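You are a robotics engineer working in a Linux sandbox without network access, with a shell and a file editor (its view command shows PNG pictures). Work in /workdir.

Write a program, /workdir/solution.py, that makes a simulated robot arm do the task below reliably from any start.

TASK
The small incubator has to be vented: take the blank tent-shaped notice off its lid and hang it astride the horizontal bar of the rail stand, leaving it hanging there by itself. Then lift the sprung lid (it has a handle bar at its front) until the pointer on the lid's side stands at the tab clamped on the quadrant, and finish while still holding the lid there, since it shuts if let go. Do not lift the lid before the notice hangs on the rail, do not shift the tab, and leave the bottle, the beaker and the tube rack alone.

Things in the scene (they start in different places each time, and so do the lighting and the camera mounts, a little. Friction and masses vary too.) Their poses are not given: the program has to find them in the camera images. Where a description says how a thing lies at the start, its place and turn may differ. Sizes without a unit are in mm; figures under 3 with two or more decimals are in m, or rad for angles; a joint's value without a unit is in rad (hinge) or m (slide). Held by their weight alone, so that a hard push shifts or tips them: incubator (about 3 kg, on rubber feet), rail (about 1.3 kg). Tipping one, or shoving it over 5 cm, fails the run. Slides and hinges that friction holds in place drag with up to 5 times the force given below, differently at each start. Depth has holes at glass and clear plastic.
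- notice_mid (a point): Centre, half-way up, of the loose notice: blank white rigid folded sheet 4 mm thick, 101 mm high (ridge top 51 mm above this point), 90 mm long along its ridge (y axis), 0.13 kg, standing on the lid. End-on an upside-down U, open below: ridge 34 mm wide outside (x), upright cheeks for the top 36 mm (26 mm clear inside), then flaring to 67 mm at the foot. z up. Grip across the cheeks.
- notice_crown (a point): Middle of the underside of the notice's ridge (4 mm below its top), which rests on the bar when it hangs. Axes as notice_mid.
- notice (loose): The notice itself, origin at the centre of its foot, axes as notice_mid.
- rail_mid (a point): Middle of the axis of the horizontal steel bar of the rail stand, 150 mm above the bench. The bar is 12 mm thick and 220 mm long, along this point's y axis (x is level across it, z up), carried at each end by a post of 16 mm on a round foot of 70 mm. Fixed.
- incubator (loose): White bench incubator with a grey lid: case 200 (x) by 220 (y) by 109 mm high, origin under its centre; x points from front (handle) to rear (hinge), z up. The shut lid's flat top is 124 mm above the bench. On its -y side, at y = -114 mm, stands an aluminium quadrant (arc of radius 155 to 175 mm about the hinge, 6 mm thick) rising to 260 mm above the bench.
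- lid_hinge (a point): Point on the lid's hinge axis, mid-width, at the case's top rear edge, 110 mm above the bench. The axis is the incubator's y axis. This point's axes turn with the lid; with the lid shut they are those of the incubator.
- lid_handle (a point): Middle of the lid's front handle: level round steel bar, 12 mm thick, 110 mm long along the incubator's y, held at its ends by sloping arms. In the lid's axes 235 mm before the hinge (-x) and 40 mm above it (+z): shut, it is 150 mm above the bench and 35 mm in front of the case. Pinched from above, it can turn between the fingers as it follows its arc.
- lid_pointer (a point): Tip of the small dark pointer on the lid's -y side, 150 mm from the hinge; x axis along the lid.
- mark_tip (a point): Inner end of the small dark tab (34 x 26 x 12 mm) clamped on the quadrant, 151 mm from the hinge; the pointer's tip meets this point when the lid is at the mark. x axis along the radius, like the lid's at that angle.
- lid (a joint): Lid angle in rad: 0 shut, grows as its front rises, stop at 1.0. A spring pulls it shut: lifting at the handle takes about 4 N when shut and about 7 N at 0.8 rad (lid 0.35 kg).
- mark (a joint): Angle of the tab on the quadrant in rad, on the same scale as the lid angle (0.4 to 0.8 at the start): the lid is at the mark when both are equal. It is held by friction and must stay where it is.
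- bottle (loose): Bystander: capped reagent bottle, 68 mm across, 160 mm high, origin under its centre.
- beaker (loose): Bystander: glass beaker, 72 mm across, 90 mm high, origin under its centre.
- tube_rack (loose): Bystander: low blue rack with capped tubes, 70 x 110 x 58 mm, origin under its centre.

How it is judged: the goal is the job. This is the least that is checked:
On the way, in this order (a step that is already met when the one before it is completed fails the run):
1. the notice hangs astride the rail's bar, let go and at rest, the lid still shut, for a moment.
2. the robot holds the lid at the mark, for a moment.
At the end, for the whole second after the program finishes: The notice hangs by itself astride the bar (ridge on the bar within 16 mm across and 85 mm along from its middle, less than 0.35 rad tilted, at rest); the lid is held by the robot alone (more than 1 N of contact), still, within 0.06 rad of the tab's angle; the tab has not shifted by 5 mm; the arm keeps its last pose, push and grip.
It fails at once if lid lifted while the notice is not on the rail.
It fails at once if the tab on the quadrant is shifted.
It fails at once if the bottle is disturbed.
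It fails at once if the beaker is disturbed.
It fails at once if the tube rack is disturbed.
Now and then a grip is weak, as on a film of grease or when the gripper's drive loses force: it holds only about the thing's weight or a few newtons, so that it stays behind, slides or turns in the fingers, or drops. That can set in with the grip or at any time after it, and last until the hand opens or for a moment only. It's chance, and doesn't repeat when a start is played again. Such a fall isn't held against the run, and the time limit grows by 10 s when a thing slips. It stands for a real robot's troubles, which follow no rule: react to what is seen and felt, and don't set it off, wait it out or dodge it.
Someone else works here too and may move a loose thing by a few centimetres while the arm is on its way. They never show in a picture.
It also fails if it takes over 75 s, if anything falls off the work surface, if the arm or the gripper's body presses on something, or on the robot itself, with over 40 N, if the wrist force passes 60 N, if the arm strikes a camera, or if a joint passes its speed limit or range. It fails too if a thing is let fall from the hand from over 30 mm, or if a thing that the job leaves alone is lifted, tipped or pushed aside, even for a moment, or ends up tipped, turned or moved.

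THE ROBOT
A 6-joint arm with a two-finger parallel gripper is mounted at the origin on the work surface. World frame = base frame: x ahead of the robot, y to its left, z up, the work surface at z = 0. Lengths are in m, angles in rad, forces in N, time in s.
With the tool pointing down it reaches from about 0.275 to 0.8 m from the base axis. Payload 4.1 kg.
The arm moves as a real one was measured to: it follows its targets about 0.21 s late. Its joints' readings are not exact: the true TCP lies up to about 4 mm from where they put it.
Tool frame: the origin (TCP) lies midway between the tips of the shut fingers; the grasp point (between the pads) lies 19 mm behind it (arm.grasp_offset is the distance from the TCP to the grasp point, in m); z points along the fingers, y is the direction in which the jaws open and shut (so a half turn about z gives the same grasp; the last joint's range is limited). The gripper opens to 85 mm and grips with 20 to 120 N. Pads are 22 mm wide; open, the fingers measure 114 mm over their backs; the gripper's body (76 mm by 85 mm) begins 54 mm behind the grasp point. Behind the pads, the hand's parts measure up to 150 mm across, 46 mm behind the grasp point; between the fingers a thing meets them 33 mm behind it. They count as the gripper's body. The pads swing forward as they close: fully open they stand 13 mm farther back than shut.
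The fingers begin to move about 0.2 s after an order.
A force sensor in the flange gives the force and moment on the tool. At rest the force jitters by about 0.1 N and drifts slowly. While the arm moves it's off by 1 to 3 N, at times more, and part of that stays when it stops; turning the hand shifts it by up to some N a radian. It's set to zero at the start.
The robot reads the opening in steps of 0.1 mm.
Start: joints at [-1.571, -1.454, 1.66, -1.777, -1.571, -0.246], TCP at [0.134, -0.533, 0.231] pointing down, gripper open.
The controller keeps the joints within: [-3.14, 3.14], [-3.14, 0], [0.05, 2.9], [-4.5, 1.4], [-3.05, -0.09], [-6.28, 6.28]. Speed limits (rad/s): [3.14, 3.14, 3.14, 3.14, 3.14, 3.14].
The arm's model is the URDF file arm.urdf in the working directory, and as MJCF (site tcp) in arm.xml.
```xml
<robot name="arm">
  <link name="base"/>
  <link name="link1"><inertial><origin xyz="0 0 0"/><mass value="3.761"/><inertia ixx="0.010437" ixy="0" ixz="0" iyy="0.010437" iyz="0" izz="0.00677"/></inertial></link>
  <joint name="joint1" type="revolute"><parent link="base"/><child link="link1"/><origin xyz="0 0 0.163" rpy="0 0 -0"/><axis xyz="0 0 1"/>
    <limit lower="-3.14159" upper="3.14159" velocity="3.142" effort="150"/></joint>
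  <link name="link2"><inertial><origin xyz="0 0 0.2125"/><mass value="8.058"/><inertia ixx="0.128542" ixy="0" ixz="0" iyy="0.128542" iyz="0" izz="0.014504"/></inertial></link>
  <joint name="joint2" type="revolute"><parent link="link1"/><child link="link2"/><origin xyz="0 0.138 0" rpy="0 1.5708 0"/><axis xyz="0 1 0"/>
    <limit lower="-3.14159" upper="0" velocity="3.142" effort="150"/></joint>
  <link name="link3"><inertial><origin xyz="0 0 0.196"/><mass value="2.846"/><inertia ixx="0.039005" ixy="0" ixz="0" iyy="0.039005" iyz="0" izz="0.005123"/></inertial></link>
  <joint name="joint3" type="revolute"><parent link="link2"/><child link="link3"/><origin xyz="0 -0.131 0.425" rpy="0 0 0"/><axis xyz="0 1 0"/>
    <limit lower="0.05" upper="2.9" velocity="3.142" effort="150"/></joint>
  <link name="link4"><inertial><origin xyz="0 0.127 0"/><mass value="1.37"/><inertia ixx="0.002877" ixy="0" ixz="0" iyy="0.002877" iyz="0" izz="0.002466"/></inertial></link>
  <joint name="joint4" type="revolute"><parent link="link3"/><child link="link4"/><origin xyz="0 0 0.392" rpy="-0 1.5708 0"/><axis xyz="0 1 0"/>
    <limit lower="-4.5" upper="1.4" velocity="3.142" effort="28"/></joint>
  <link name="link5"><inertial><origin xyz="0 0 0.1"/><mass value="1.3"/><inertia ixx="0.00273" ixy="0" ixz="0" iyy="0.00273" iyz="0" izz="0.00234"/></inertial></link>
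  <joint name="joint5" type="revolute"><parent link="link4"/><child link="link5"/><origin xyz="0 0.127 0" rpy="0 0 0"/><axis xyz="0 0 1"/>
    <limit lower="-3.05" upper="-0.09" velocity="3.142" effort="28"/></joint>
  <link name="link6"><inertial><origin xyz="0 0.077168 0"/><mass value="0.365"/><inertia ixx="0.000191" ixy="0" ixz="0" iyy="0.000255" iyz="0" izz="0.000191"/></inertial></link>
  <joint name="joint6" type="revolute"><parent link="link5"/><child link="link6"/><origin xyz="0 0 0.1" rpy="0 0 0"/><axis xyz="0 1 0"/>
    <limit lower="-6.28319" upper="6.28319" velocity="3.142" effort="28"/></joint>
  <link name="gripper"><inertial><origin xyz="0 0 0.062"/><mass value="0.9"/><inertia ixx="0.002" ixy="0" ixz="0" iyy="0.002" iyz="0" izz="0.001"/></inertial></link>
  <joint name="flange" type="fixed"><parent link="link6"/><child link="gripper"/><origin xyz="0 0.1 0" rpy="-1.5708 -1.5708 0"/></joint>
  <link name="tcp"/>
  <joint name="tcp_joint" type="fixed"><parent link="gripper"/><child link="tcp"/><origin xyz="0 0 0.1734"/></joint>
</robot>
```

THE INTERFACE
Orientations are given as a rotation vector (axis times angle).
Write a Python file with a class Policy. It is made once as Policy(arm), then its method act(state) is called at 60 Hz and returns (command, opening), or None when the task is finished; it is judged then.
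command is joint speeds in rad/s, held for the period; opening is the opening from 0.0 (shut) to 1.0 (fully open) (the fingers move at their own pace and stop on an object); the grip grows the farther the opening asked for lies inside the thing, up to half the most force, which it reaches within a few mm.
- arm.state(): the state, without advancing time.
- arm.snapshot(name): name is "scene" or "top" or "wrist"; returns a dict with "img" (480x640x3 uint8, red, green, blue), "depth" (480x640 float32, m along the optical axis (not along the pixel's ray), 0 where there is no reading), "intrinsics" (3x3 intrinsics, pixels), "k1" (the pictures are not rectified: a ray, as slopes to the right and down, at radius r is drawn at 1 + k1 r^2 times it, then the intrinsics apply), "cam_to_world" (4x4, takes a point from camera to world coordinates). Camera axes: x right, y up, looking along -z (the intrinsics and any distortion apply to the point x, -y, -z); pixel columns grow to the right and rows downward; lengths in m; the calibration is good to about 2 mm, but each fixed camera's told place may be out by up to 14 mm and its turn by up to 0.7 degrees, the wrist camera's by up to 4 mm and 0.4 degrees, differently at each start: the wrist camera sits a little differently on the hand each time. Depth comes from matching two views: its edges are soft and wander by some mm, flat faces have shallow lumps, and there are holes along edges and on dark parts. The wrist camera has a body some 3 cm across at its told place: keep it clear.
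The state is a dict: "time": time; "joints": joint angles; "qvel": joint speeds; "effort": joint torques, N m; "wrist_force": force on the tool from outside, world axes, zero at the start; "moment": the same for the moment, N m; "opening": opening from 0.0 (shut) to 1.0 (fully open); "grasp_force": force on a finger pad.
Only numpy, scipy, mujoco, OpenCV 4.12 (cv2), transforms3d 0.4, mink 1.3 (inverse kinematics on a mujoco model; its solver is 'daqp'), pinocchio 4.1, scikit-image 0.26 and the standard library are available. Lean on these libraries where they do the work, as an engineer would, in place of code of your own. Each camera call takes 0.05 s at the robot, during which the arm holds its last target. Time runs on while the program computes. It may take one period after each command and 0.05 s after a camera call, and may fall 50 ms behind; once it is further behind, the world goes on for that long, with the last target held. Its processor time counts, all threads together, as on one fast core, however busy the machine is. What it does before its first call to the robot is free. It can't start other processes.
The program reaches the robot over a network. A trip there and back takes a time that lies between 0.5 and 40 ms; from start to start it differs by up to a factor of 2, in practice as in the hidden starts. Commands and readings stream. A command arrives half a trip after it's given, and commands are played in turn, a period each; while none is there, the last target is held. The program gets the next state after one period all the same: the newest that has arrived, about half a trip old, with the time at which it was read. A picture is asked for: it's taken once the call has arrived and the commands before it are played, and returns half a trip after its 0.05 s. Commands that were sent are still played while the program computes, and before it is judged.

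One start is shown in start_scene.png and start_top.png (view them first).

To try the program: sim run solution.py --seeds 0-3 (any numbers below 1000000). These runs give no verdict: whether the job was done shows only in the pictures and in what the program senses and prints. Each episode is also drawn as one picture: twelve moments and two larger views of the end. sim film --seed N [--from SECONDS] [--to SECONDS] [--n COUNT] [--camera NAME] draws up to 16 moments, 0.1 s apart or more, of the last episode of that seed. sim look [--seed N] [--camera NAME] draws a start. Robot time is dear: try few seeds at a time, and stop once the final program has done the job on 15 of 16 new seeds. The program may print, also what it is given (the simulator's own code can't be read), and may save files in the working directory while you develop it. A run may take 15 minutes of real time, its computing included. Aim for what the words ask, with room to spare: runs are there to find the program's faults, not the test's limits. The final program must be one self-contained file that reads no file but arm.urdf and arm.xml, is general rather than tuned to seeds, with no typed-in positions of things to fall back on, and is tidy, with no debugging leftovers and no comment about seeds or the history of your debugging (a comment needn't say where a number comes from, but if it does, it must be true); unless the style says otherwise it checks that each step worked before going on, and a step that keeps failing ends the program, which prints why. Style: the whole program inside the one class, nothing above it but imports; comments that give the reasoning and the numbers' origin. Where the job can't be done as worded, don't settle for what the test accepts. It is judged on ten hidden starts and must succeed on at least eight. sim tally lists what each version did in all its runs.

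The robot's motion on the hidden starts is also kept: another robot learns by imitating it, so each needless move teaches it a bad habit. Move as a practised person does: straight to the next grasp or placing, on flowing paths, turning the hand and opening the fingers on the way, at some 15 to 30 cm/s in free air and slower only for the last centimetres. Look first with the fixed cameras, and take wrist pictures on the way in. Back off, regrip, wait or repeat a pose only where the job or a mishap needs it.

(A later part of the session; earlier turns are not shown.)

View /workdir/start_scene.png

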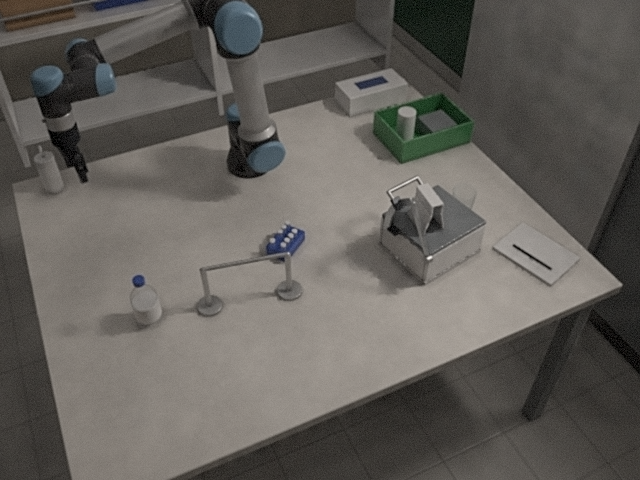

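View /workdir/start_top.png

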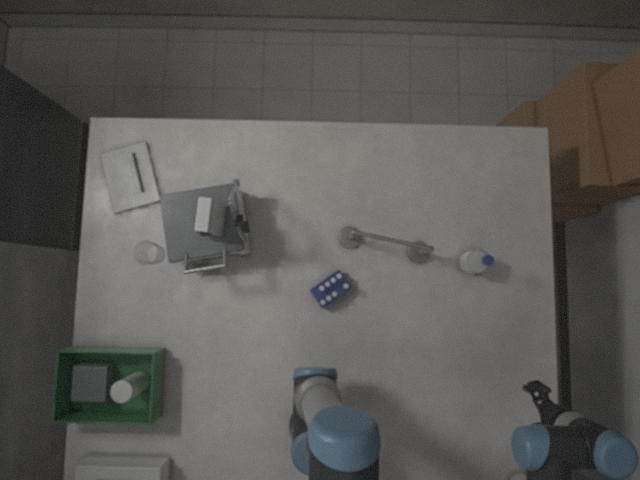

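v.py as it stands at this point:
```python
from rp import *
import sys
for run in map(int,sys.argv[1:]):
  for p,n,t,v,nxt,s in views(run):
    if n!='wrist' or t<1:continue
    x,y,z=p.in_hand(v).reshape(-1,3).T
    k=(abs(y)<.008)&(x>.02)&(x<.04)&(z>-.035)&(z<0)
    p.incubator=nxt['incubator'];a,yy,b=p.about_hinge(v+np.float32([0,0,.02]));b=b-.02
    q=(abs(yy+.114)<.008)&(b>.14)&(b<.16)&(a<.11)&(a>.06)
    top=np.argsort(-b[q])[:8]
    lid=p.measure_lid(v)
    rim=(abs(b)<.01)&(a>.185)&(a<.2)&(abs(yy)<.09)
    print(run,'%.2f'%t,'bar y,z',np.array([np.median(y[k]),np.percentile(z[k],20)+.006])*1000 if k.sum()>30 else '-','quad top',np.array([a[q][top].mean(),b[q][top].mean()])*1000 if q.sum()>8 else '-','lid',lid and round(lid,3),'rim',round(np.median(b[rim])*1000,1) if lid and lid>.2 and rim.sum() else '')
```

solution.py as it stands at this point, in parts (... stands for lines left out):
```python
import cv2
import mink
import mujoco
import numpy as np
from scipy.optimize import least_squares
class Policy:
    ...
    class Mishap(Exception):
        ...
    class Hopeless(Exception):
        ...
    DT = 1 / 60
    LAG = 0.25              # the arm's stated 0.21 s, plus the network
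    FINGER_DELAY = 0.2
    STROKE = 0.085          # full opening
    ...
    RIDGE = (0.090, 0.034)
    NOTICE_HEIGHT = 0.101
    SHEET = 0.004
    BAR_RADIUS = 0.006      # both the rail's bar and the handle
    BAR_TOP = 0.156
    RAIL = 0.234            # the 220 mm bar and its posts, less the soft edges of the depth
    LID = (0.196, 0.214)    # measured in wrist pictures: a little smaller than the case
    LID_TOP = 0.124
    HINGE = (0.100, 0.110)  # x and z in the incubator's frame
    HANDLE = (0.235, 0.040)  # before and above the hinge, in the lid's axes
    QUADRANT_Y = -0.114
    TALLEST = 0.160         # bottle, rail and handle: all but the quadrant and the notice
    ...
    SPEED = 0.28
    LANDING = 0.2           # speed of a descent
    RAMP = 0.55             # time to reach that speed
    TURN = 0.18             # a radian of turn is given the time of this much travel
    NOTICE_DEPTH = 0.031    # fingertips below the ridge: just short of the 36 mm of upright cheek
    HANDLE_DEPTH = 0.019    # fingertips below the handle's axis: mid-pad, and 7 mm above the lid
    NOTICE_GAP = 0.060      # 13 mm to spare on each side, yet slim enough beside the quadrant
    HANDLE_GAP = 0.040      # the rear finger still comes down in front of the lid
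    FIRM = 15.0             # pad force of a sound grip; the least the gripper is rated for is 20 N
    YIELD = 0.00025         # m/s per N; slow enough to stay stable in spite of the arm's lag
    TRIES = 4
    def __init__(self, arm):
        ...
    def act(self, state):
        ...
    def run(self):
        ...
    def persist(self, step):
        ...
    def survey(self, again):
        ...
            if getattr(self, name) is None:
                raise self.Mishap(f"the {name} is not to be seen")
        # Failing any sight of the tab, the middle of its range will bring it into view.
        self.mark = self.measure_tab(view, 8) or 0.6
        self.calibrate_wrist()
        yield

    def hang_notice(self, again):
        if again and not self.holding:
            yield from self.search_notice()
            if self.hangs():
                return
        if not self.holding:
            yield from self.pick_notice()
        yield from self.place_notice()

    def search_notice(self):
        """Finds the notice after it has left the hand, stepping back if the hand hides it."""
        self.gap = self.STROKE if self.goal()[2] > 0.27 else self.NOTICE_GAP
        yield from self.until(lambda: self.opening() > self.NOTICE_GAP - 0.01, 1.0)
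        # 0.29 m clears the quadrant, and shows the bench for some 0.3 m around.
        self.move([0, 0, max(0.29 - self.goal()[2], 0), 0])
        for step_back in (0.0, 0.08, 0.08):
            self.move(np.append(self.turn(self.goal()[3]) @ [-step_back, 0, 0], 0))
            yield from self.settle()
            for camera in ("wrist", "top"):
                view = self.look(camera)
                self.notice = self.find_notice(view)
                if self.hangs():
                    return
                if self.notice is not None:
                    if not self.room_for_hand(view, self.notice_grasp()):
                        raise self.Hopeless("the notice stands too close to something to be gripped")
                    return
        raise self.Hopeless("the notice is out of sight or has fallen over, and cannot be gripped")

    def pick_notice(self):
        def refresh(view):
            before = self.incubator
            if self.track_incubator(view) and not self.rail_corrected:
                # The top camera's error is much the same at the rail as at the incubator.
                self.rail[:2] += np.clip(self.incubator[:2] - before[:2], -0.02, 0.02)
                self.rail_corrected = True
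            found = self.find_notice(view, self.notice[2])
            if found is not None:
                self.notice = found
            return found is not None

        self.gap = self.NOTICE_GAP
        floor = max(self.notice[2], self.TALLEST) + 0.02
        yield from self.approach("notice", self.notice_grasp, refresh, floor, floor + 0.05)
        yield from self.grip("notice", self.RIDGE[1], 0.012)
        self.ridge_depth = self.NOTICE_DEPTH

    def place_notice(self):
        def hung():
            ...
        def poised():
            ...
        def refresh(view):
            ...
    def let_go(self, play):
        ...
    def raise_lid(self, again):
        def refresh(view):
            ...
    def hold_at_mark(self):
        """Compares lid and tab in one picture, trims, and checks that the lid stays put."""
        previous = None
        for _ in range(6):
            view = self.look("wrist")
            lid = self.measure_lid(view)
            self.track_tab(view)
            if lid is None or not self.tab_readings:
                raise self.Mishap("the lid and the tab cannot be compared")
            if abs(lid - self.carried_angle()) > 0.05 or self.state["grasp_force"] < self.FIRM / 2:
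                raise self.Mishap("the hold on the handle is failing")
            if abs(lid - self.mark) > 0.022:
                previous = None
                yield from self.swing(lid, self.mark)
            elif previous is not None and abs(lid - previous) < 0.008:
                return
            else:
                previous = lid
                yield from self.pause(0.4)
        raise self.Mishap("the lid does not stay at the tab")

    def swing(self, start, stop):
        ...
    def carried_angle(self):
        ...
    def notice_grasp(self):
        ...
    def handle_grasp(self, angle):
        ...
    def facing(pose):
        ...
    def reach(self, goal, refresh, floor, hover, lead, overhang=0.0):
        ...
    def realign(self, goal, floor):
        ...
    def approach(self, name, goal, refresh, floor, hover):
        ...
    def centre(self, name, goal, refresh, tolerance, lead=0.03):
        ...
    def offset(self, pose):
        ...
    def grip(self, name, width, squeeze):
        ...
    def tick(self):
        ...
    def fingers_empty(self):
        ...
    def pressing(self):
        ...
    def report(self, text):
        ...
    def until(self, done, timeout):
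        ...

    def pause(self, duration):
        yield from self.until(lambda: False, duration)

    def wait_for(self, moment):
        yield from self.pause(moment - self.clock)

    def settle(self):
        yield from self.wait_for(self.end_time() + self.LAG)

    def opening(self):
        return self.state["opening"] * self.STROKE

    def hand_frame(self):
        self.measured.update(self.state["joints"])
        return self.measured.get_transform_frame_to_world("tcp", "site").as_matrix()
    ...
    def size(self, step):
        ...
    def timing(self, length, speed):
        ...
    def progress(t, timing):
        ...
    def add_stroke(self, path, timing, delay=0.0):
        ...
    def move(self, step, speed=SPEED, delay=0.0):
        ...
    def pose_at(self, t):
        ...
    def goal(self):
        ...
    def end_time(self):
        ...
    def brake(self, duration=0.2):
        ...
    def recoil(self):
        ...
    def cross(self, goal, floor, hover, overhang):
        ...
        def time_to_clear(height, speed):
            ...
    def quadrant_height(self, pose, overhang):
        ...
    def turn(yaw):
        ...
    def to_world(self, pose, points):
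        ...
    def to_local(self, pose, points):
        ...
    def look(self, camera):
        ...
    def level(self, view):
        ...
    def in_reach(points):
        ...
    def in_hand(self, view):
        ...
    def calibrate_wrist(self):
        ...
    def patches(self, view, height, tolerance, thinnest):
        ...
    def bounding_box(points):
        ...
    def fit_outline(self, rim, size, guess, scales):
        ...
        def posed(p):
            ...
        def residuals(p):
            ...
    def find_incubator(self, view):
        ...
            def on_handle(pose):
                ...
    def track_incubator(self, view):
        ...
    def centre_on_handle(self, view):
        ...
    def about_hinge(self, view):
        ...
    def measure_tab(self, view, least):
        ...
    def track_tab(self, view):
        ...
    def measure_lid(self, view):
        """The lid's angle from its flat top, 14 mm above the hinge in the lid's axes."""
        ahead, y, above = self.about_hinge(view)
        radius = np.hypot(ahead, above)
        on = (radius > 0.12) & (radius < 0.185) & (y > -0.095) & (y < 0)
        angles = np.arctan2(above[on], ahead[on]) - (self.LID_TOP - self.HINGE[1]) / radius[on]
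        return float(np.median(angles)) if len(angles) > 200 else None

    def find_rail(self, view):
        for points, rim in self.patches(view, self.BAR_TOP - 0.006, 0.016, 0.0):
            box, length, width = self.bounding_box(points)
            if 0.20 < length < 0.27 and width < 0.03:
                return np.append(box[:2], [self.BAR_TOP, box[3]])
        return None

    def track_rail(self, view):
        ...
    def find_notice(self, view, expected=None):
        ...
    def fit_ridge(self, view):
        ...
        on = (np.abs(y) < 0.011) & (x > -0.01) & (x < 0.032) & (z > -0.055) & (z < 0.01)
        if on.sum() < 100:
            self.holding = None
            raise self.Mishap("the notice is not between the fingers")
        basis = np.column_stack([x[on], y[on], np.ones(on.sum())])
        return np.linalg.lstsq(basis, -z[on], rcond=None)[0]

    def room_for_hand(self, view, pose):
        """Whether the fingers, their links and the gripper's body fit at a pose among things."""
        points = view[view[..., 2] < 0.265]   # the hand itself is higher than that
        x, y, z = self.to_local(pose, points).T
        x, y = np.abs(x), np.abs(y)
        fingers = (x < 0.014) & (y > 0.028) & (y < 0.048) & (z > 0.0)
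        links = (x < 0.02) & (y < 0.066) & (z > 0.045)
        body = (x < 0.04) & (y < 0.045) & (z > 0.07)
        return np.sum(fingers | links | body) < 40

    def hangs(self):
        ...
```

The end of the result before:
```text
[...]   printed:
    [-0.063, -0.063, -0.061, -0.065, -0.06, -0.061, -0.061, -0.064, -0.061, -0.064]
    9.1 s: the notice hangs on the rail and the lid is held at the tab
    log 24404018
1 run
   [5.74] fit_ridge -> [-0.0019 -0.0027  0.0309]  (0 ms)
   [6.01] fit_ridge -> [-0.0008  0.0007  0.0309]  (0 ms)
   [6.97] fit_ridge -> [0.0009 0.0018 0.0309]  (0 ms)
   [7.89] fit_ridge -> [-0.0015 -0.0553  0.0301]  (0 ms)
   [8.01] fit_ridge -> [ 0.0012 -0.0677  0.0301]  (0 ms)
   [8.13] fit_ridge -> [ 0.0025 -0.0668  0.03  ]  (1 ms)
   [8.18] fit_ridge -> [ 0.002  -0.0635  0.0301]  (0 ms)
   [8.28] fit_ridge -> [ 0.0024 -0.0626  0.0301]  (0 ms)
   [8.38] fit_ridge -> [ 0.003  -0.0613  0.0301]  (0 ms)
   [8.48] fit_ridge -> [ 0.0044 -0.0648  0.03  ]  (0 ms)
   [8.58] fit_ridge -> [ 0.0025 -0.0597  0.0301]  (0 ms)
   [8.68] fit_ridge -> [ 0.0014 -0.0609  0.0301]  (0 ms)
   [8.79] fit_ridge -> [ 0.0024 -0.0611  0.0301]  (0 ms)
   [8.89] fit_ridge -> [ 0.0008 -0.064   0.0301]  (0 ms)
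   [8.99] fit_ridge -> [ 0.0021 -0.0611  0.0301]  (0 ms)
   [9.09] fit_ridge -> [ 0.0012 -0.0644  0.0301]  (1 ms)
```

```bash
cd /workdir; python v.py 24213645 24203812| grep -E " 1[1-9]\.| 20\." | cut -c1-120; python - <<'E'
s=open('solution.py').read()
a=s.index("    def hang_notice(");b=s.index("    def pick_notice(")
s=s[:a]+'''    def hang_notice(self, again):
        if not self.holding:
            if again:
                yield from self.search_notice()
            yield from self.pick_notice()
        yield from self.place_notice()

    def search_notice(self):
        """Finds the notice after it has left the hand, stepping aside if the arm hides it.

        If it fell astride the bar it is left swinging, so it is taken and hung afresh even then.
        """
        self.gap = self.NOTICE_GAP
        yield from self.until(lambda: self.opening() > self.NOTICE_GAP - 0.01, 1.0)
        self.move([0, 0, max(0.29 - self.goal()[2], 0), 0])     # 30 mm above the quadrant
        for aside in (0.0, 0.12, -0.24):
            self.move([0, aside, 0, 0])
            yield from self.wait_for(self.end_time() + self.LAG)
            for camera in ("wrist", "top"):
                view = self.look(camera)
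                self.notice = self.find_notice(view)
                if self.notice is None:
                    continue
                if np.hypot(*self.notice[:2]) > 0.8 or not self.room_for_hand(view):
                    raise self.Hopeless("the notice stands where the hand cannot get at it")
                return
        raise self.Hopeless("the notice has fallen over or out of sight, and cannot be gripped")

'''+s[b:]
s=s.replace('''    def room_for_hand(self, view, pose):
        """Whether the fingers, their links and the gripper's body fit at a pose among things."""''','''    def room_for_hand(self, view):
        """Whether the fingers, their links and the gripper's body fit round the notice."""''').replace("x, y, z = self.to_local(pose, points).T\n        x, y = np.abs","x, y, z = self.to_local(self.notice_grasp(), points).T\n        x, y = np.abs")
s=s.replace('''    def settle(self):
        yield from self.wait_for(self.end_time() + self.LAG)

''','')
s=s.replace('''            if abs(lid - self.carried_angle()) > 0.05 or self.state["grasp_force"] < self.FIRM / 2:''','''            if self.measure_pinch(view) < 0.007 or self.state["grasp_force"] < self.FIRM / 2:''')
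s=s.replace('''    def find_rail(''','''    def measure_pinch(self, view):
        """How far the fingertips still reach below the axis of the handle."""
        x, y, z = self.in_hand(view).reshape(-1, 3).T
        crest = (np.abs(y) < 0.003) & (x > 0.02) & (x < 0.04) & (z > -0.04) & (z < 0.0)
        return -np.median(z[crest]) - self.BAR_RADIUS if crest.any() else 0.0

    def find_rail(''')
open('solution.py','w').write(s)
E
cat solution.py
```

```text
24213645 11.02 bar y,z [ -0.1313 -20.4932] quad top - lid None rim 
24213645 11.45 bar y,z [ -0.1313 -20.5192] quad top - lid None rim 
24213645 12.53 bar y,z [ -0.1382 -20.4919] quad top - lid None rim 
24213645 12.91 bar y,z [ -0.1253 -18.7872] quad top - lid None rim 
24213645 15.62 bar y,z - quad top - lid 0.002 rim 
24213645 16.07 bar y,z - quad top - lid 0.002 rim 
24213645 16.66 bar y,z [-0.0254 -9.9535] quad top - lid 0.001 rim 
24213645 18.83 bar y,z [-0.0234 -7.6056] quad top [ 80.5167 153.8853] lid 0.569 rim 6.7
24213645 19.55 bar y,z [-0.026  -7.1743] quad top [ 85.8609 152.5592] lid 0.606 rim 2.9
24213645 20.02 bar y,z [-0.0316 -7.2095] quad top [ 88.0284 152.0164] lid 0.608 rim 1.7
24203812 11.60 bar y,z [-0.3876 -5.166 ] quad top - lid 0.38 rim -0.2
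24203812 12.30 bar y,z [-0.4229 -5.2025] quad top - lid 0.428 rim -0.4
24203812 12.75 bar y,z [-0.3937 -5.1619] quad top - lid 0.431 rim -0.4
import cv2
import mink
import mujoco
import numpy as np
from scipy.optimize import least_squares


class Policy:
    """Hangs the notice on the rail, then holds the incubator's lid at the tab.

    The hand always points down, so a pose is (x, y, z, yaw), yaw being the heading of the
    tool's x axis: the side of the wrist camera, square to the jaws. Things have poses of the
    same kind. The commanded pose is a sum of smooth strokes that overlap in time, which rounds
    the corners and lets a picture taken on the way add its correction without a stop.
    The job is a generator that act() advances by one control period. Units: m, rad, s, N.
    """

    class Mishap(Exception):
        """A step did not work and has to be tried again."""

    class Hopeless(Exception):
        """The job cannot be carried on with."""

    DT = 1 / 60
    LAG = 0.25              # the arm's stated 0.21 s, plus the network
    FINGER_DELAY = 0.2
    STROKE = 0.085          # full opening

    # Sizes from the task's description.
    RIDGE = (0.090, 0.034)
    NOTICE_HEIGHT = 0.101
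    SHEET = 0.004
    BAR_RADIUS = 0.006      # both the rail's bar and the handle
    BAR_TOP = 0.156
    RAIL = 0.234            # the 220 mm bar and its posts, less the soft edges of the depth
    LID = (0.196, 0.214)    # measured in wrist pictures: a little smaller than the case
    LID_TOP = 0.124
    HINGE = (0.100, 0.110)  # x and z in the incubator's frame
    HANDLE = (0.235, 0.040)  # before and above the hinge, in the lid's axes
    QUADRANT_Y = -0.114
    TALLEST = 0.160         # bottle, rail and handle: all but the quadrant and the notice

    # Choices.
    SPEED = 0.28
    LANDING = 0.2           # speed of a descent
    RAMP = 0.55             # time to reach that speed
    TURN = 0.18             # a radian of turn is given the time of this much travel
    NOTICE_DEPTH = 0.031    # fingertips below the ridge: just short of the 36 mm of upright cheek
    HANDLE_DEPTH = 0.019    # fingertips below the handle's axis: mid-pad, and 7 mm above the lid
    NOTICE_GAP = 0.060      # 13 mm to spare on each side, yet slim enough beside the quadrant
    HANDLE_GAP = 0.040      # the rear finger still comes down in front of the lid
    FIRM = 15.0             # pad force of a sound grip; the least the gripper is rated for is 20 N
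    YIELD = 0.00025         # m/s per N; slow enough to stay stable in spite of the arm's lag
    TRIES = 4

    def __init__(self, arm):
        self.arm = arm
        model = mujoco.MjModel.from_xml_path("arm.xml")
        self.target = mink.Configuration(model)
        self.measured = mink.Configuration(model)
        self.task = mink.FrameTask("tcp", "site", position_cost=1.0, orientation_cost=1.0)
        self.limits = [mink.ConfigurationLimit(model),
                       mink.VelocityLimit(model, {model.joint(i).name: 2.4 for i in range(6)})]
        self.rays = {}
        self.mount = None
        self.camera_shift = np.zeros(3)
        self.clock = 0.0
        self.strokes = []
        self.gap = self.STROKE
        self.holding = None
        self.tab_readings = []
        self.rail_corrected = False
        self.wary_from = 0.0
        self.job = self.run()

    def act(self, state):
        self.state = state
        try:
            next(self.job)
        except StopIteration:
            return None
        self.clock += self.DT
        x, y, z, yaw = self.pose_at(self.clock)
        down = mink.SO3.from_rpy_radians(np.pi, 0.0, yaw)
        self.task.set_target(mink.SE3.from_rotation_and_translation(down, np.array([x, y, z])))
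        speeds = mink.solve_ik(self.target, [self.task], self.DT, "daqp", 1e-6, limits=self.limits)
        self.target.integrate_inplace(speeds, self.DT)
        return speeds, self.gap / self.STROKE

    # ------------------------------------------------------------------ the job

    def run(self):
        self.target.update(self.state["joints"])
        hand = self.hand_frame()
        self.origin = np.append(hand[:3, 3], np.arctan2(hand[1, 0], hand[0, 0]))
        try:
            for step in (self.survey, self.hang_notice, self.raise_lid):
                yield from self.persist(step)
            self.report("the notice hangs on the rail and the lid is held at the tab")
        except self.Hopeless as reason:
            self.report(f"giving up, {reason}")
            while self.clock < self.end_time():
                yield

    def persist(self, step):
        for attempt in range(self.TRIES):
            try:
                yield from step(again=attempt > 0)
                return
            except self.Mishap as mishap:
                self.report(mishap)
                self.recoil()
                yield
        raise self.Hopeless(f"{step.__name__} failed {self.TRIES} times")

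    def survey(self, again):
        """Places everything with the top camera, to the centimetre or two that it is good for."""
        view = self.look("top")
        self.incubator = self.find_incubator(view)
        self.rail = self.find_rail(view)
        self.notice = self.find_notice(view)
        for name in ("incubator", "rail", "notice"):
            if getattr(self, name) is None:
                raise self.Mishap(f"the {name} is not to be seen")
        # Failing any sight of the tab, the middle of its range will bring it into view.
        self.mark = self.measure_tab(view, 8) or 0.6
        self.calibrate_wrist()
        yield

    def hang_notice(self, again):
        if not self.holding:
            if again:
                yield from self.search_notice()
            yield from self.pick_notice()
        yield from self.place_notice()

    def search_notice(self):
        """Finds the notice after it has left the hand, stepping aside if the arm hides it.

        If it fell astride the bar it is left swinging, so it is taken and hung afresh even then.
        """
        self.gap = self.NOTICE_GAP
        yield from self.until(lambda: self.opening() > self.NOTICE_GAP - 0.01, 1.0)
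        self.move([0, 0, max(0.29 - self.goal()[2], 0), 0])     # 30 mm above the quadrant
        for aside in (0.0, 0.12, -0.24):
            self.move([0, aside, 0, 0])
            yield from self.wait_for(self.end_time() + self.LAG)
            for camera in ("wrist", "top"):
                view = self.look(camera)
                self.notice = self.find_notice(view)
                if self.notice is None:
                    continue
                if np.hypot(*self.notice[:2]) > 0.8 or not self.room_for_hand(view):
                    raise self.Hopeless("the notice stands where the hand cannot get at it")
                return
        raise self.Hopeless("the notice has fallen over or out of sight, and cannot be gripped")

    def pick_notice(self):
        def refresh(view):
            before = self.incubator
            if self.track_incubator(view) and not self.rail_corrected:
                # The top camera's error is much the same at the rail as at the incubator.
                self.rail[:2] += np.clip(self.incubator[:2] - before[:2], -0.02, 0.02)
                self.rail_corrected = True
            found = self.find_notice(view, self.notice[2])
            if found is not None:
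                self.notice = found
            return found is not None

        self.gap = self.NOTICE_GAP
        floor = max(self.notice[2], self.TALLEST) + 0.02
        yield from self.approach("notice", self.notice_grasp, refresh, floor, floor + 0.05)
        yield from self.grip("notice", self.RIDGE[1], 0.012)
        self.ridge_depth = self.NOTICE_DEPTH

    def place_notice(self):
        def hung():
            # Letting go 1 mm above the bar spares the stiff arm from pressing on it.
            return self.facing(self.rail) + [0, 0, self.SHEET + 0.001 - self.ridge_depth, 0]

        def poised():
            return hung() + [0, 0, self.NOTICE_HEIGHT + 0.002, 0]   # the foot 7 mm above the bar

        def refresh(view):
            # If the notice has turned in the fingers, its lower end will meet the bar first.
            slope, _, depth = self.fit_ridge(view)
            self.ridge_depth = depth - max(abs(slope) - 0.03, 0) * self.RIDGE[0] / 2
            # The notice ends up level with the bar: mark it as something that hides the bar.
            view[np.all(np.abs(self.in_hand(view)[..., :2]) < (0.053, 0.04), axis=-1), 2] = 1.0
            return self.track_rail(view)

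        overhang = self.NOTICE_HEIGHT - self.ridge_depth
        floor = self.TALLEST + overhang + 0.008
        yield from self.reach(poised, refresh, floor, floor + 0.045, 0.1, overhang)
        # The stand is light, and the foot must not come down on a bar that was just moved: so the
        # hand slows for a look right above it. The foot takes the bar with 23 mm to spare.
        if not (yield from self.centre("rail", poised, refresh, 0.012, 0.2)):
            self.rail[:3] -= self.turn(self.goal()[3]) @ [0.03, 0, 0]
            raise self.Mishap("the notice hides the bar")
        self.move(hung() - self.goal(), self.LANDING)
        for attempt in range(self.TRIES):
            yield from self.centre("rail", hung, refresh, 0.004, 0.15)
            self.move(np.append(self.turn(self.goal()[3]) @ [0, self.offset(hung())[1], 0], 0))
            if (yield from self.let_go(0.0025 * (attempt + 1))):
                return
            self.report("the notice swings; steadying it")
            yield from self.grip("notice", self.RIDGE[1], 0.012)
        raise self.Mishap("the notice does not come to rest")

    def let_go(self, play):
        """Leaves the notice on the bar; returns whether it hangs there at rest.

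        Each millimetre off centre tilts it by 0.02 rad, and let go at once it swings about that
        tilt for many seconds. So the first `play` of the opening is slow: the notice leans on a
        pad and follows it into balance.
        """
        self.holding = None
        for self.gap in np.arange(self.RIDGE[1] - 0.001, self.RIDGE[1] + play, 0.005 * self.DT):
            yield from self.tick()
        self.gap = self.NOTICE_GAP
        yield from self.pause(0.07)
        tilts = []
        # Three pictures 0.12 s apart span half of its period, which was measured as 0.5 s.
        for _ in range(3):
            yield from self.pause(0.06)
            view = self.look("wrist")
            tilts.append(self.fit_ridge(view)[1])
        self.notice = self.find_notice(view, self.rail[2] + self.SHEET)
        if not self.hangs():
            raise self.Mishap("the notice does not hang on the bar")
        return np.ptp(tilts) < 0.03 and np.abs(tilts).max() < 0.2

    def raise_lid(self, again):
        def refresh(view):
            self.gap = self.HANDLE_GAP
            return self.track_incubator(view)

        if self.holding:
            # Down to just short of shut, so as neither to drop the lid nor to press on it.
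            self.holding = None
            yield from self.swing(self.carried_angle(), 0.05)
        if again:
            self.gap = self.HANDLE_GAP
            yield from self.until(lambda: self.opening() > self.HANDLE_GAP - 0.01, 1.0)
        # From 0.28 m the wrist camera takes in the whole lid, and often the tab as well.
        floor = self.TALLEST + 0.02
        hover = floor + 0.03 if again else 0.28
        yield from self.approach("handle", lambda: self.handle_grasp(0.0), refresh, floor, hover)
        # A light pinch (about 33 N) lets the bar turn between the pads with little drag.
        yield from self.grip("handle", 2 * self.BAR_RADIUS, 0.002)
        yield from self.swing(0.0, self.mark)
        yield from self.hold_at_mark()

    def hold_at_mark(self):
        """Compares lid and tab in one picture, trims, and checks that the lid stays put."""
        previous = None
        for _ in range(6):
            view = self.look("wrist")
            lid = self.measure_lid(view)
            self.track_tab(view)
            if lid is None or not self.tab_readings:
                raise self.Mishap("the lid and the tab cannot be compared")
            if self.measure_pinch(view) < 0.007 or self.state["grasp_force"] < self.FIRM / 2:
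                raise self.Mishap("the hold on the handle is failing")
            if abs(lid - self.mark) > 0.022:
                previous = None
                yield from self.swing(lid, self.mark)
            elif previous is not None and abs(lid - previous) < 0.008:
                return
            else:
                previous = lid
                yield from self.pause(0.4)
        raise self.Mishap("the lid does not stay at the tab")

    def swing(self, start, stop):
        """Carries the handle along its arc from one lid angle to another, giving way to strain.

        Near the top the lid's own pull is most of what it takes to tip the incubator backwards.
        So the hand lets force along the radius and along the hinge move it, and keeps a slight
        outward pull, which turns the push on the incubator into a lift.
        """
        base = self.handle_grasp(start)
        timing = self.timing(np.hypot(*self.HANDLE) * abs(stop - start), 0.16)
        end = self.add_stroke(lambda s: self.handle_grasp(start + s * (stop - start)) - base, timing)
        axes = self.turn(self.incubator[3])
        while self.clock < end + self.LAG:
            slope = self.carried_angle() + np.arctan2(self.HANDLE[1], self.HANDLE[0])
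            outward = axes @ [-np.cos(slope), 0, np.sin(slope)]
            force = self.state["wrist_force"] - self.idle_force
            strain = (force @ outward + 2.5 * np.sin(slope)) * outward + force @ axes[:, 1] * axes[:, 1]
            self.origin[:3] += np.clip(strain, -10, 10) * self.YIELD * self.DT
            yield from self.tick()

    def carried_angle(self):
        """The lid's angle if the handle is where it should be in the fingers."""
        x, _, z = self.to_local(self.incubator, self.hand_frame()[:3, 3])
        above = z + self.HANDLE_DEPTH - self.HINGE[1]
        return np.arctan2(above, self.HINGE[0] - x) - np.arctan2(self.HANDLE[1], self.HANDLE[0])
< truncated lines 312-552 >
...)
        # The notice (90 by 67 mm) or the open fingers, with 25 mm for the tab and for errors.
        half = (0.070, 0.060) if overhang else (0.040, 0.070)
        below = points[(x < half[0]) & (y < half[1]), 2]
        return below.max() + overhang + 0.02 if len(below) else 0.0

    @staticmethod
    def turn(yaw):
        c, s = np.cos(yaw), np.sin(yaw)
        return np.array([[c, -s, 0], [s, c, 0], [0, 0, 1]])

    def to_world(self, pose, points):
        return points @ self.turn(pose[3]).T + pose[:3]

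    def to_local(self, pose, points):
        return (points - pose[:3]) @ self.turn(pose[3])

    # ------------------------------------------------------------------ seeing

    def look(self, camera):
        """A picture as world points (rows x columns x 3), NaN where there is no depth."""
        shot = self.arm.snapshot(camera)
        self.state = self.arm.state()
        # Half the wrist camera's resolution is still about a millimetre at its range.
        stride = 2 if camera == "wrist" else 1
        depth = shot["depth"][::stride, ::stride]
        if camera not in self.rays:
            pixels = np.dstack(np.indices(depth.shape, np.float32)[::-1]) * stride
            slopes = cv2.undistortPoints(pixels.reshape(-1, 1, 2), shot["intrinsics"],
                                         np.array([shot["k1"], 0, 0, 0])).reshape(pixels.shape)
            self.rays[camera] = np.dstack([slopes[..., 0], -slopes[..., 1], -np.ones_like(depth)])
        frame = np.array(shot["cam_to_world"])
        if camera == "wrist":
            if self.mount is None:
                self.mount = np.linalg.inv(self.hand_frame()) @ frame
            self.hand_in_view = frame @ np.linalg.inv(self.mount)
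            frame[:3, 3] += self.hand_in_view[:3, :3] @ self.camera_shift
        self.eye, self.focal = frame[:3, 3], shot["intrinsics"][0][0] / stride
        depth = np.where(depth > 0, depth, np.nan).astype(np.float32)
        view = cv2.transform(self.rays[camera] * depth[..., None], frame[:3])
        return view if camera == "wrist" else self.level(view)

    def level(self, view):
        """Takes a fixed camera's error in height and tilt out, by the bench being at z = 0."""
        points = view[::6, ::6].reshape(-1, 3)
        points = points[self.in_reach(points) & (np.abs(points[:, 2]) < 0.04)]
        for tolerance in (0.012, 0.006, 0.006):
            basis = np.column_stack([points[:, :2], np.ones(len(points))])
            plane = np.linalg.lstsq(basis, points[:, 2], rcond=None)[0]
            points = points[np.abs(basis @ plane - points[:, 2]) < tolerance]
        view[..., 2] -= view[..., 0] * plane[0] + view[..., 1] * plane[1] + plane[2]
        return view

    @staticmethod
    def in_reach(points):
        """The bench ahead of the robot, a little beyond the stated reach of 0.275 to 0.8 m."""
        distance = np.hypot(points[..., 0], points[..., 1])
        return (points[..., 0] > 0.15) & (distance > 0.25) & (distance < 0.88)

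    def in_hand(self, view):
        """A wrist view in the tool frame."""
        return cv2.transform(view, np.linalg.inv(self.hand_in_view)[:3])

    def calibrate_wrist(self):
        """Finds the wrist camera's shift on the hand from where it sees the two open pads."""
        view = self.look("wrist")
        x, y, z = self.in_hand(view).reshape(-1, 3).T
        pads = (z > -0.04) & (z < -0.018) & (np.abs(x) < 0.02) & (np.abs(y) < 0.06)
        left, right = y[pads & (y > 0.03)], y[pads & (y < -0.03)]
        if min(len(left), len(right)) > 30:
            self.camera_shift[1] -= (np.median(left) + np.median(right)) / 2

    def patches(self, view, height, tolerance, thinnest):
        """Connected regions at one height, as (points, points on their free edges).

        An edge is free unless the picture's border or something higher cuts the region off.
        Parts narrower than `thinnest` are dropped: bars, and the flanks of taller things.
        """
        z = view[..., 2]
        mask = (np.abs(z - height) < tolerance).astype(np.uint8)
        mask = cv2.morphologyEx(mask, cv2.MORPH_CLOSE, np.ones((3, 3)))
        pixels = int(thinnest * self.focal / max(self.eye[2] - height, 0.05)) | 1
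        disc = cv2.getStructuringElement(cv2.MORPH_ELLIPSE, (pixels, pixels))
        mask = cv2.morphologyEx(mask, cv2.MORPH_OPEN, disc)
        hidden = (z > height + tolerance + 0.004).astype(np.uint8)
        hidden[[0, -1]] = hidden[:, [0, -1]] = 1
        hidden = cv2.dilate(hidden, np.ones((7, 7))) > 0
        rim = (mask > cv2.erode(mask, cv2.getStructuringElement(cv2.MORPH_CROSS, (3, 3)))) & ~hidden
        count, labels, stats, _ = cv2.connectedComponentsWithStats(mask)
        for label in np.argsort(-stats[:, cv2.CC_STAT_AREA]):
            left, top, width, rows, area = stats[label]
            if label == 0 or area < 60:
                continue
            box = np.s_[top:top + rows, left:left + width]
            inside = (labels[box] == label) & np.isfinite(z[box])
            points = view[box][inside]
            if len(points) > 40 and self.in_reach(points.mean(axis=0)):
                yield points.astype(float), view[box][inside & rim[box]].astype(float)

    @staticmethod
    def bounding_box(points):
        """Pose (x along the long side), length and width of the least rectangle round points."""
        centre, (a, b), degrees = cv2.minAreaRect(points[:, :2].astype(np.float32) * 1000)
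        yaw = np.radians(degrees) + (np.pi / 2 if a < b else 0.0)
        pose = np.array([centre[0] / 1000, centre[1] / 1000, np.median(points[:, 2]), yaw])
        return pose, max(a, b) / 1000, min(a, b) / 1000

    def fit_outline(self, rim, size, guess, scales):
        """Fits a level rectangle to edge points; returns its pose and the share that lies on it.

        The robust loss is tightened through `scales`. The depth's soft edges eat into a face, so
        that margin is fitted too. A faint pull towards the guess settles whatever the visible
        edges leave open.
        """
        rim = rim[::len(rim) // 200 + 1]

        def posed(p):
            return guess + [p[0], p[1], 0, p[2] * 10]

        def residuals(p):
            beyond = np.abs(self.to_local(posed(p), rim)[:, :2]) - np.array(size) / 2
            return np.append(beyond.max(axis=1) + p[3], p * [0.02, 0.02, 0.02, 1.0]) * 1000

        p = np.zeros(4)
        for scale in scales:
            p = least_squares(residuals, p, loss="cauchy", f_scale=scale * 1000, x_scale=0.01,
                              ftol=1e-3, max_nfev=12).x
        return posed(p), np.mean(np.abs(residuals(p)[:-4]) < 2.5 * scales[-1] * 1000)

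    def find_incubator(self, view):
        """The lid is the one large face at its height; the handle tells which side is the front."""
        bars = view[np.abs(view[..., 2] - self.BAR_TOP + 0.005) < 0.012]
        for points, rim in self.patches(view, self.LID_TOP, 0.012, 0.012):
            box, length, width = self.bounding_box(points)
            if not (0.17 < width and length < 0.28):
                continue
            box[2] = 0.0

            def on_handle(pose):
                x, y, _ = self.to_local(pose, bars).T
                return np.sum((np.abs(x - self.HINGE[0] + self.HANDLE[0]) < 0.018) & (np.abs(y) < 0.06))

            pose = max((box + [0, 0, 0, k * np.pi / 2] for k in range(4)), key=on_handle)
            if on_handle(pose) > 20:
                pose[3] = (pose[3] + np.pi) % (2 * np.pi) - np.pi
                return self.fit_outline(rim, self.LID, pose, (0.008, 0.003))[0]
        return None

    def track_incubator(self, view):
        """Updates the incubator's pose and the tab's angle from a wrist view of the shut lid."""
        for points, rim in self.patches(view, self.LID_TOP + self.incubator[2], 0.007, 0.008):
            if len(points) < 2000 or len(rim) < 60:
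                break
            pose, share = self.fit_outline(rim, self.LID, self.incubator, (0.02, 0.005, 0.002))
            if share < 0.6:
                break
            pose[2] = np.median(points[:, 2]) - self.LID_TOP
            self.incubator = pose
            self.centre_on_handle(view)
            self.track_tab(view)
            return True
        return False

    def centre_on_handle(self, view):
        """Lets the handle itself, where it shows, fix the incubator's place across the jaws."""
        ahead, y, above = self.about_hinge(view)
        bar = ((np.abs(ahead - self.HANDLE[0]) < 0.012) & (np.abs(y) < 0.04)
               & (np.abs(above - self.HANDLE[1] - 0.003) < 0.006))
        if bar.sum() > 150:
            offset = self.HANDLE[0] - np.median(ahead[bar])
            self.incubator[:3] = self.to_world(self.incubator, np.array([offset, 0, 0]))

    def about_hinge(self, view):
        """Points as (ahead of the hinge, along it, above it)."""
        points = view.reshape(-1, 3)
        x, y, z = self.to_local(self.incubator, points[points[:, 2] > self.HINGE[1]]).T
        return self.HINGE[0] - x, y, z - self.HINGE[1]

    def measure_tab(self, view, least):
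        """The tab's angle from its upper face, where that stands out beyond the quadrant."""
        ahead, y, above = self.about_hinge(view)
        radius, off = np.hypot(ahead, above), self.QUADRANT_Y - y
        near = (np.abs(radius - 0.168) < 0.013) & (off > 0.006) & (off < 0.020)
        # That face lies half the tab's 12 mm above the radius which it marks.
        angles = np.arctan2(above[near], ahead[near]) - 0.006 / radius[near]
        angles = np.sort(angles[(angles > 0.3) & (angles < 0.9)])
        if len(angles) < least:
            return None
        crowd = np.searchsorted(angles, angles + 0.015) - np.searchsorted(angles, angles - 0.015)
        face = angles[np.abs(angles - angles[crowd.argmax()]) < 0.02]
        return float(np.median(face)) if len(face) >= least else None

    def track_tab(self, view):
        """Pools the wrist camera's readings of the tab, which differ by 0.01 rad or so."""
        angle = self.measure_tab(view, 40)
        if angle is not None:
            self.tab_readings.append(angle)
            self.mark = float(np.median(self.tab_readings))

    def measure_lid(self, view):
        """The lid's angle from its flat top, 14 mm above the hinge in the lid's axes."""
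        ahead, y, above = self.about_hinge(view)
        radius = np.hypot(ahead, above)
        on = (radius > 0.12) & (radius < 0.185) & (y > -0.095) & (y < 0)
        angles = np.arctan2(above[on], ahead[on]) - (self.LID_TOP - self.HINGE[1]) / radius[on]
        return float(np.median(angles)) if len(angles) > 200 else None

    def measure_pinch(self, view):
        """How far the fingertips still reach below the axis of the handle."""
        x, y, z = self.in_hand(view).reshape(-1, 3).T
        crest = (np.abs(y) < 0.003) & (x > 0.02) & (x < 0.04) & (z > -0.04) & (z < 0.0)
        return -np.median(z[crest]) - self.BAR_RADIUS if crest.any() else 0.0

    def find_rail(self, view):
        for points, rim in self.patches(view, self.BAR_TOP - 0.006, 0.016, 0.0):
            box, length, width = self.bounding_box(points)
            if 0.20 < length < 0.27 and width < 0.03:
                return np.append(box[:2], [self.BAR_TOP, box[3]])
        return None

    def track_rail(self, view):
        """Updates the rail's pose from a wrist view, in which the notice hides part of the bar."""
        for points, rim in self.patches(view, self.BAR_TOP - 0.004, 0.010, 0.005):
            along, across, _ = self.to_local(self.rail, points).T
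            slope, offset = np.polyfit(along, across, 1)
            aside = np.abs(across - offset - slope * along)
            if (np.ptp(along) < 0.022 or np.percentile(aside, 90) > 0.008 or abs(slope) > 0.5
                    or abs(offset) > 0.08 or abs(along.mean()) > 0.16):
                continue
            # A short piece says little about the bar's direction.
            slope *= np.ptp(along) ** 2 / (np.ptp(along) ** 2 + 0.04 ** 2)
            offset = across.mean() - slope * along.mean()
            pose = np.append(self.to_world(self.rail, np.array([0, offset, 0])), self.rail[3])
            pose += [0, 0, np.median(points[aside < 0.002, 2]) - pose[2], np.arctan(slope)]
            # A free edge on the bar's centre line is one of its ends.
            along, across, _ = self.to_local(pose, rim).T
            ends = along[(np.abs(across) < 0.002) & (np.abs(np.abs(along) - self.RAIL / 2) < 0.05)]
            if len(ends):
                shift = np.median(ends - np.sign(ends) * self.RAIL / 2)
                pose[:3] = self.to_world(pose, np.array([shift, 0, 0]))
            self.rail = pose
            return True
        return False

    def find_notice(self, view, expected=None):
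        """The pose of the ridge's top: on the lid, astride the rail or standing on the bench."""
        heights = (self.LID_TOP + self.NOTICE_HEIGHT, self.BAR_TOP + self.SHEET, self.NOTICE_HEIGHT)
        for height in heights if expected is None else [expected]:
            # On the rail, the 12 mm bar has to be cut away from the ridge.
            thinnest = 0.018 if abs(height - self.BAR_TOP) < 0.015 else 0.008
            for points, rim in self.patches(view, height, 0.008, thinnest):
                box, length, width = self.bounding_box(points)
                if not (0.055 < length < 0.105 and 0.022 < width < 0.046) or len(rim) < 20:
                    continue
                pose, share = self.fit_outline(rim, self.RIDGE, box, (0.006, 0.003))
                if share > 0.7:
                    return pose
        return None

    def fit_ridge(self, view):
        """The ridge between the fingers: its slopes along and across, and how deep in it lies."""
        x, y, z = self.in_hand(view).reshape(-1, 3).T
        on = (np.abs(y) < 0.011) & (x > -0.01) & (x < 0.032) & (z > -0.055) & (z < 0.01)
        if on.sum() < 100:
            self.holding = None
            raise self.Mishap("the notice is not between the fingers")
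        basis = np.column_stack([x[on], y[on], np.ones(on.sum())])
        return np.linalg.lstsq(basis, -z[on], rcond=None)[0]

    def room_for_hand(self, view):
        """Whether the fingers, their links and the gripper's body fit round the notice."""
        points = view[view[..., 2] < 0.265]   # the hand itself is higher than that
        x, y, z = self.to_local(self.notice_grasp(), points).T
        x, y = np.abs(x), np.abs(y)
        fingers = (x < 0.014) & (y > 0.028) & (y < 0.048) & (z > 0.0)
        links = (x < 0.02) & (y < 0.066) & (z > 0.045)
        body = (x < 0.04) & (y < 0.045) & (z > 0.07)
        return np.sum(fingers | links | body) < 40

    def hangs(self):
        if self.notice is None:
            return False
        along, across, height = self.to_local(self.rail, self.notice[:3])
        return abs(along) < 0.07 and abs(across) < 0.015 and abs(height - self.SHEET) < 0.008
```

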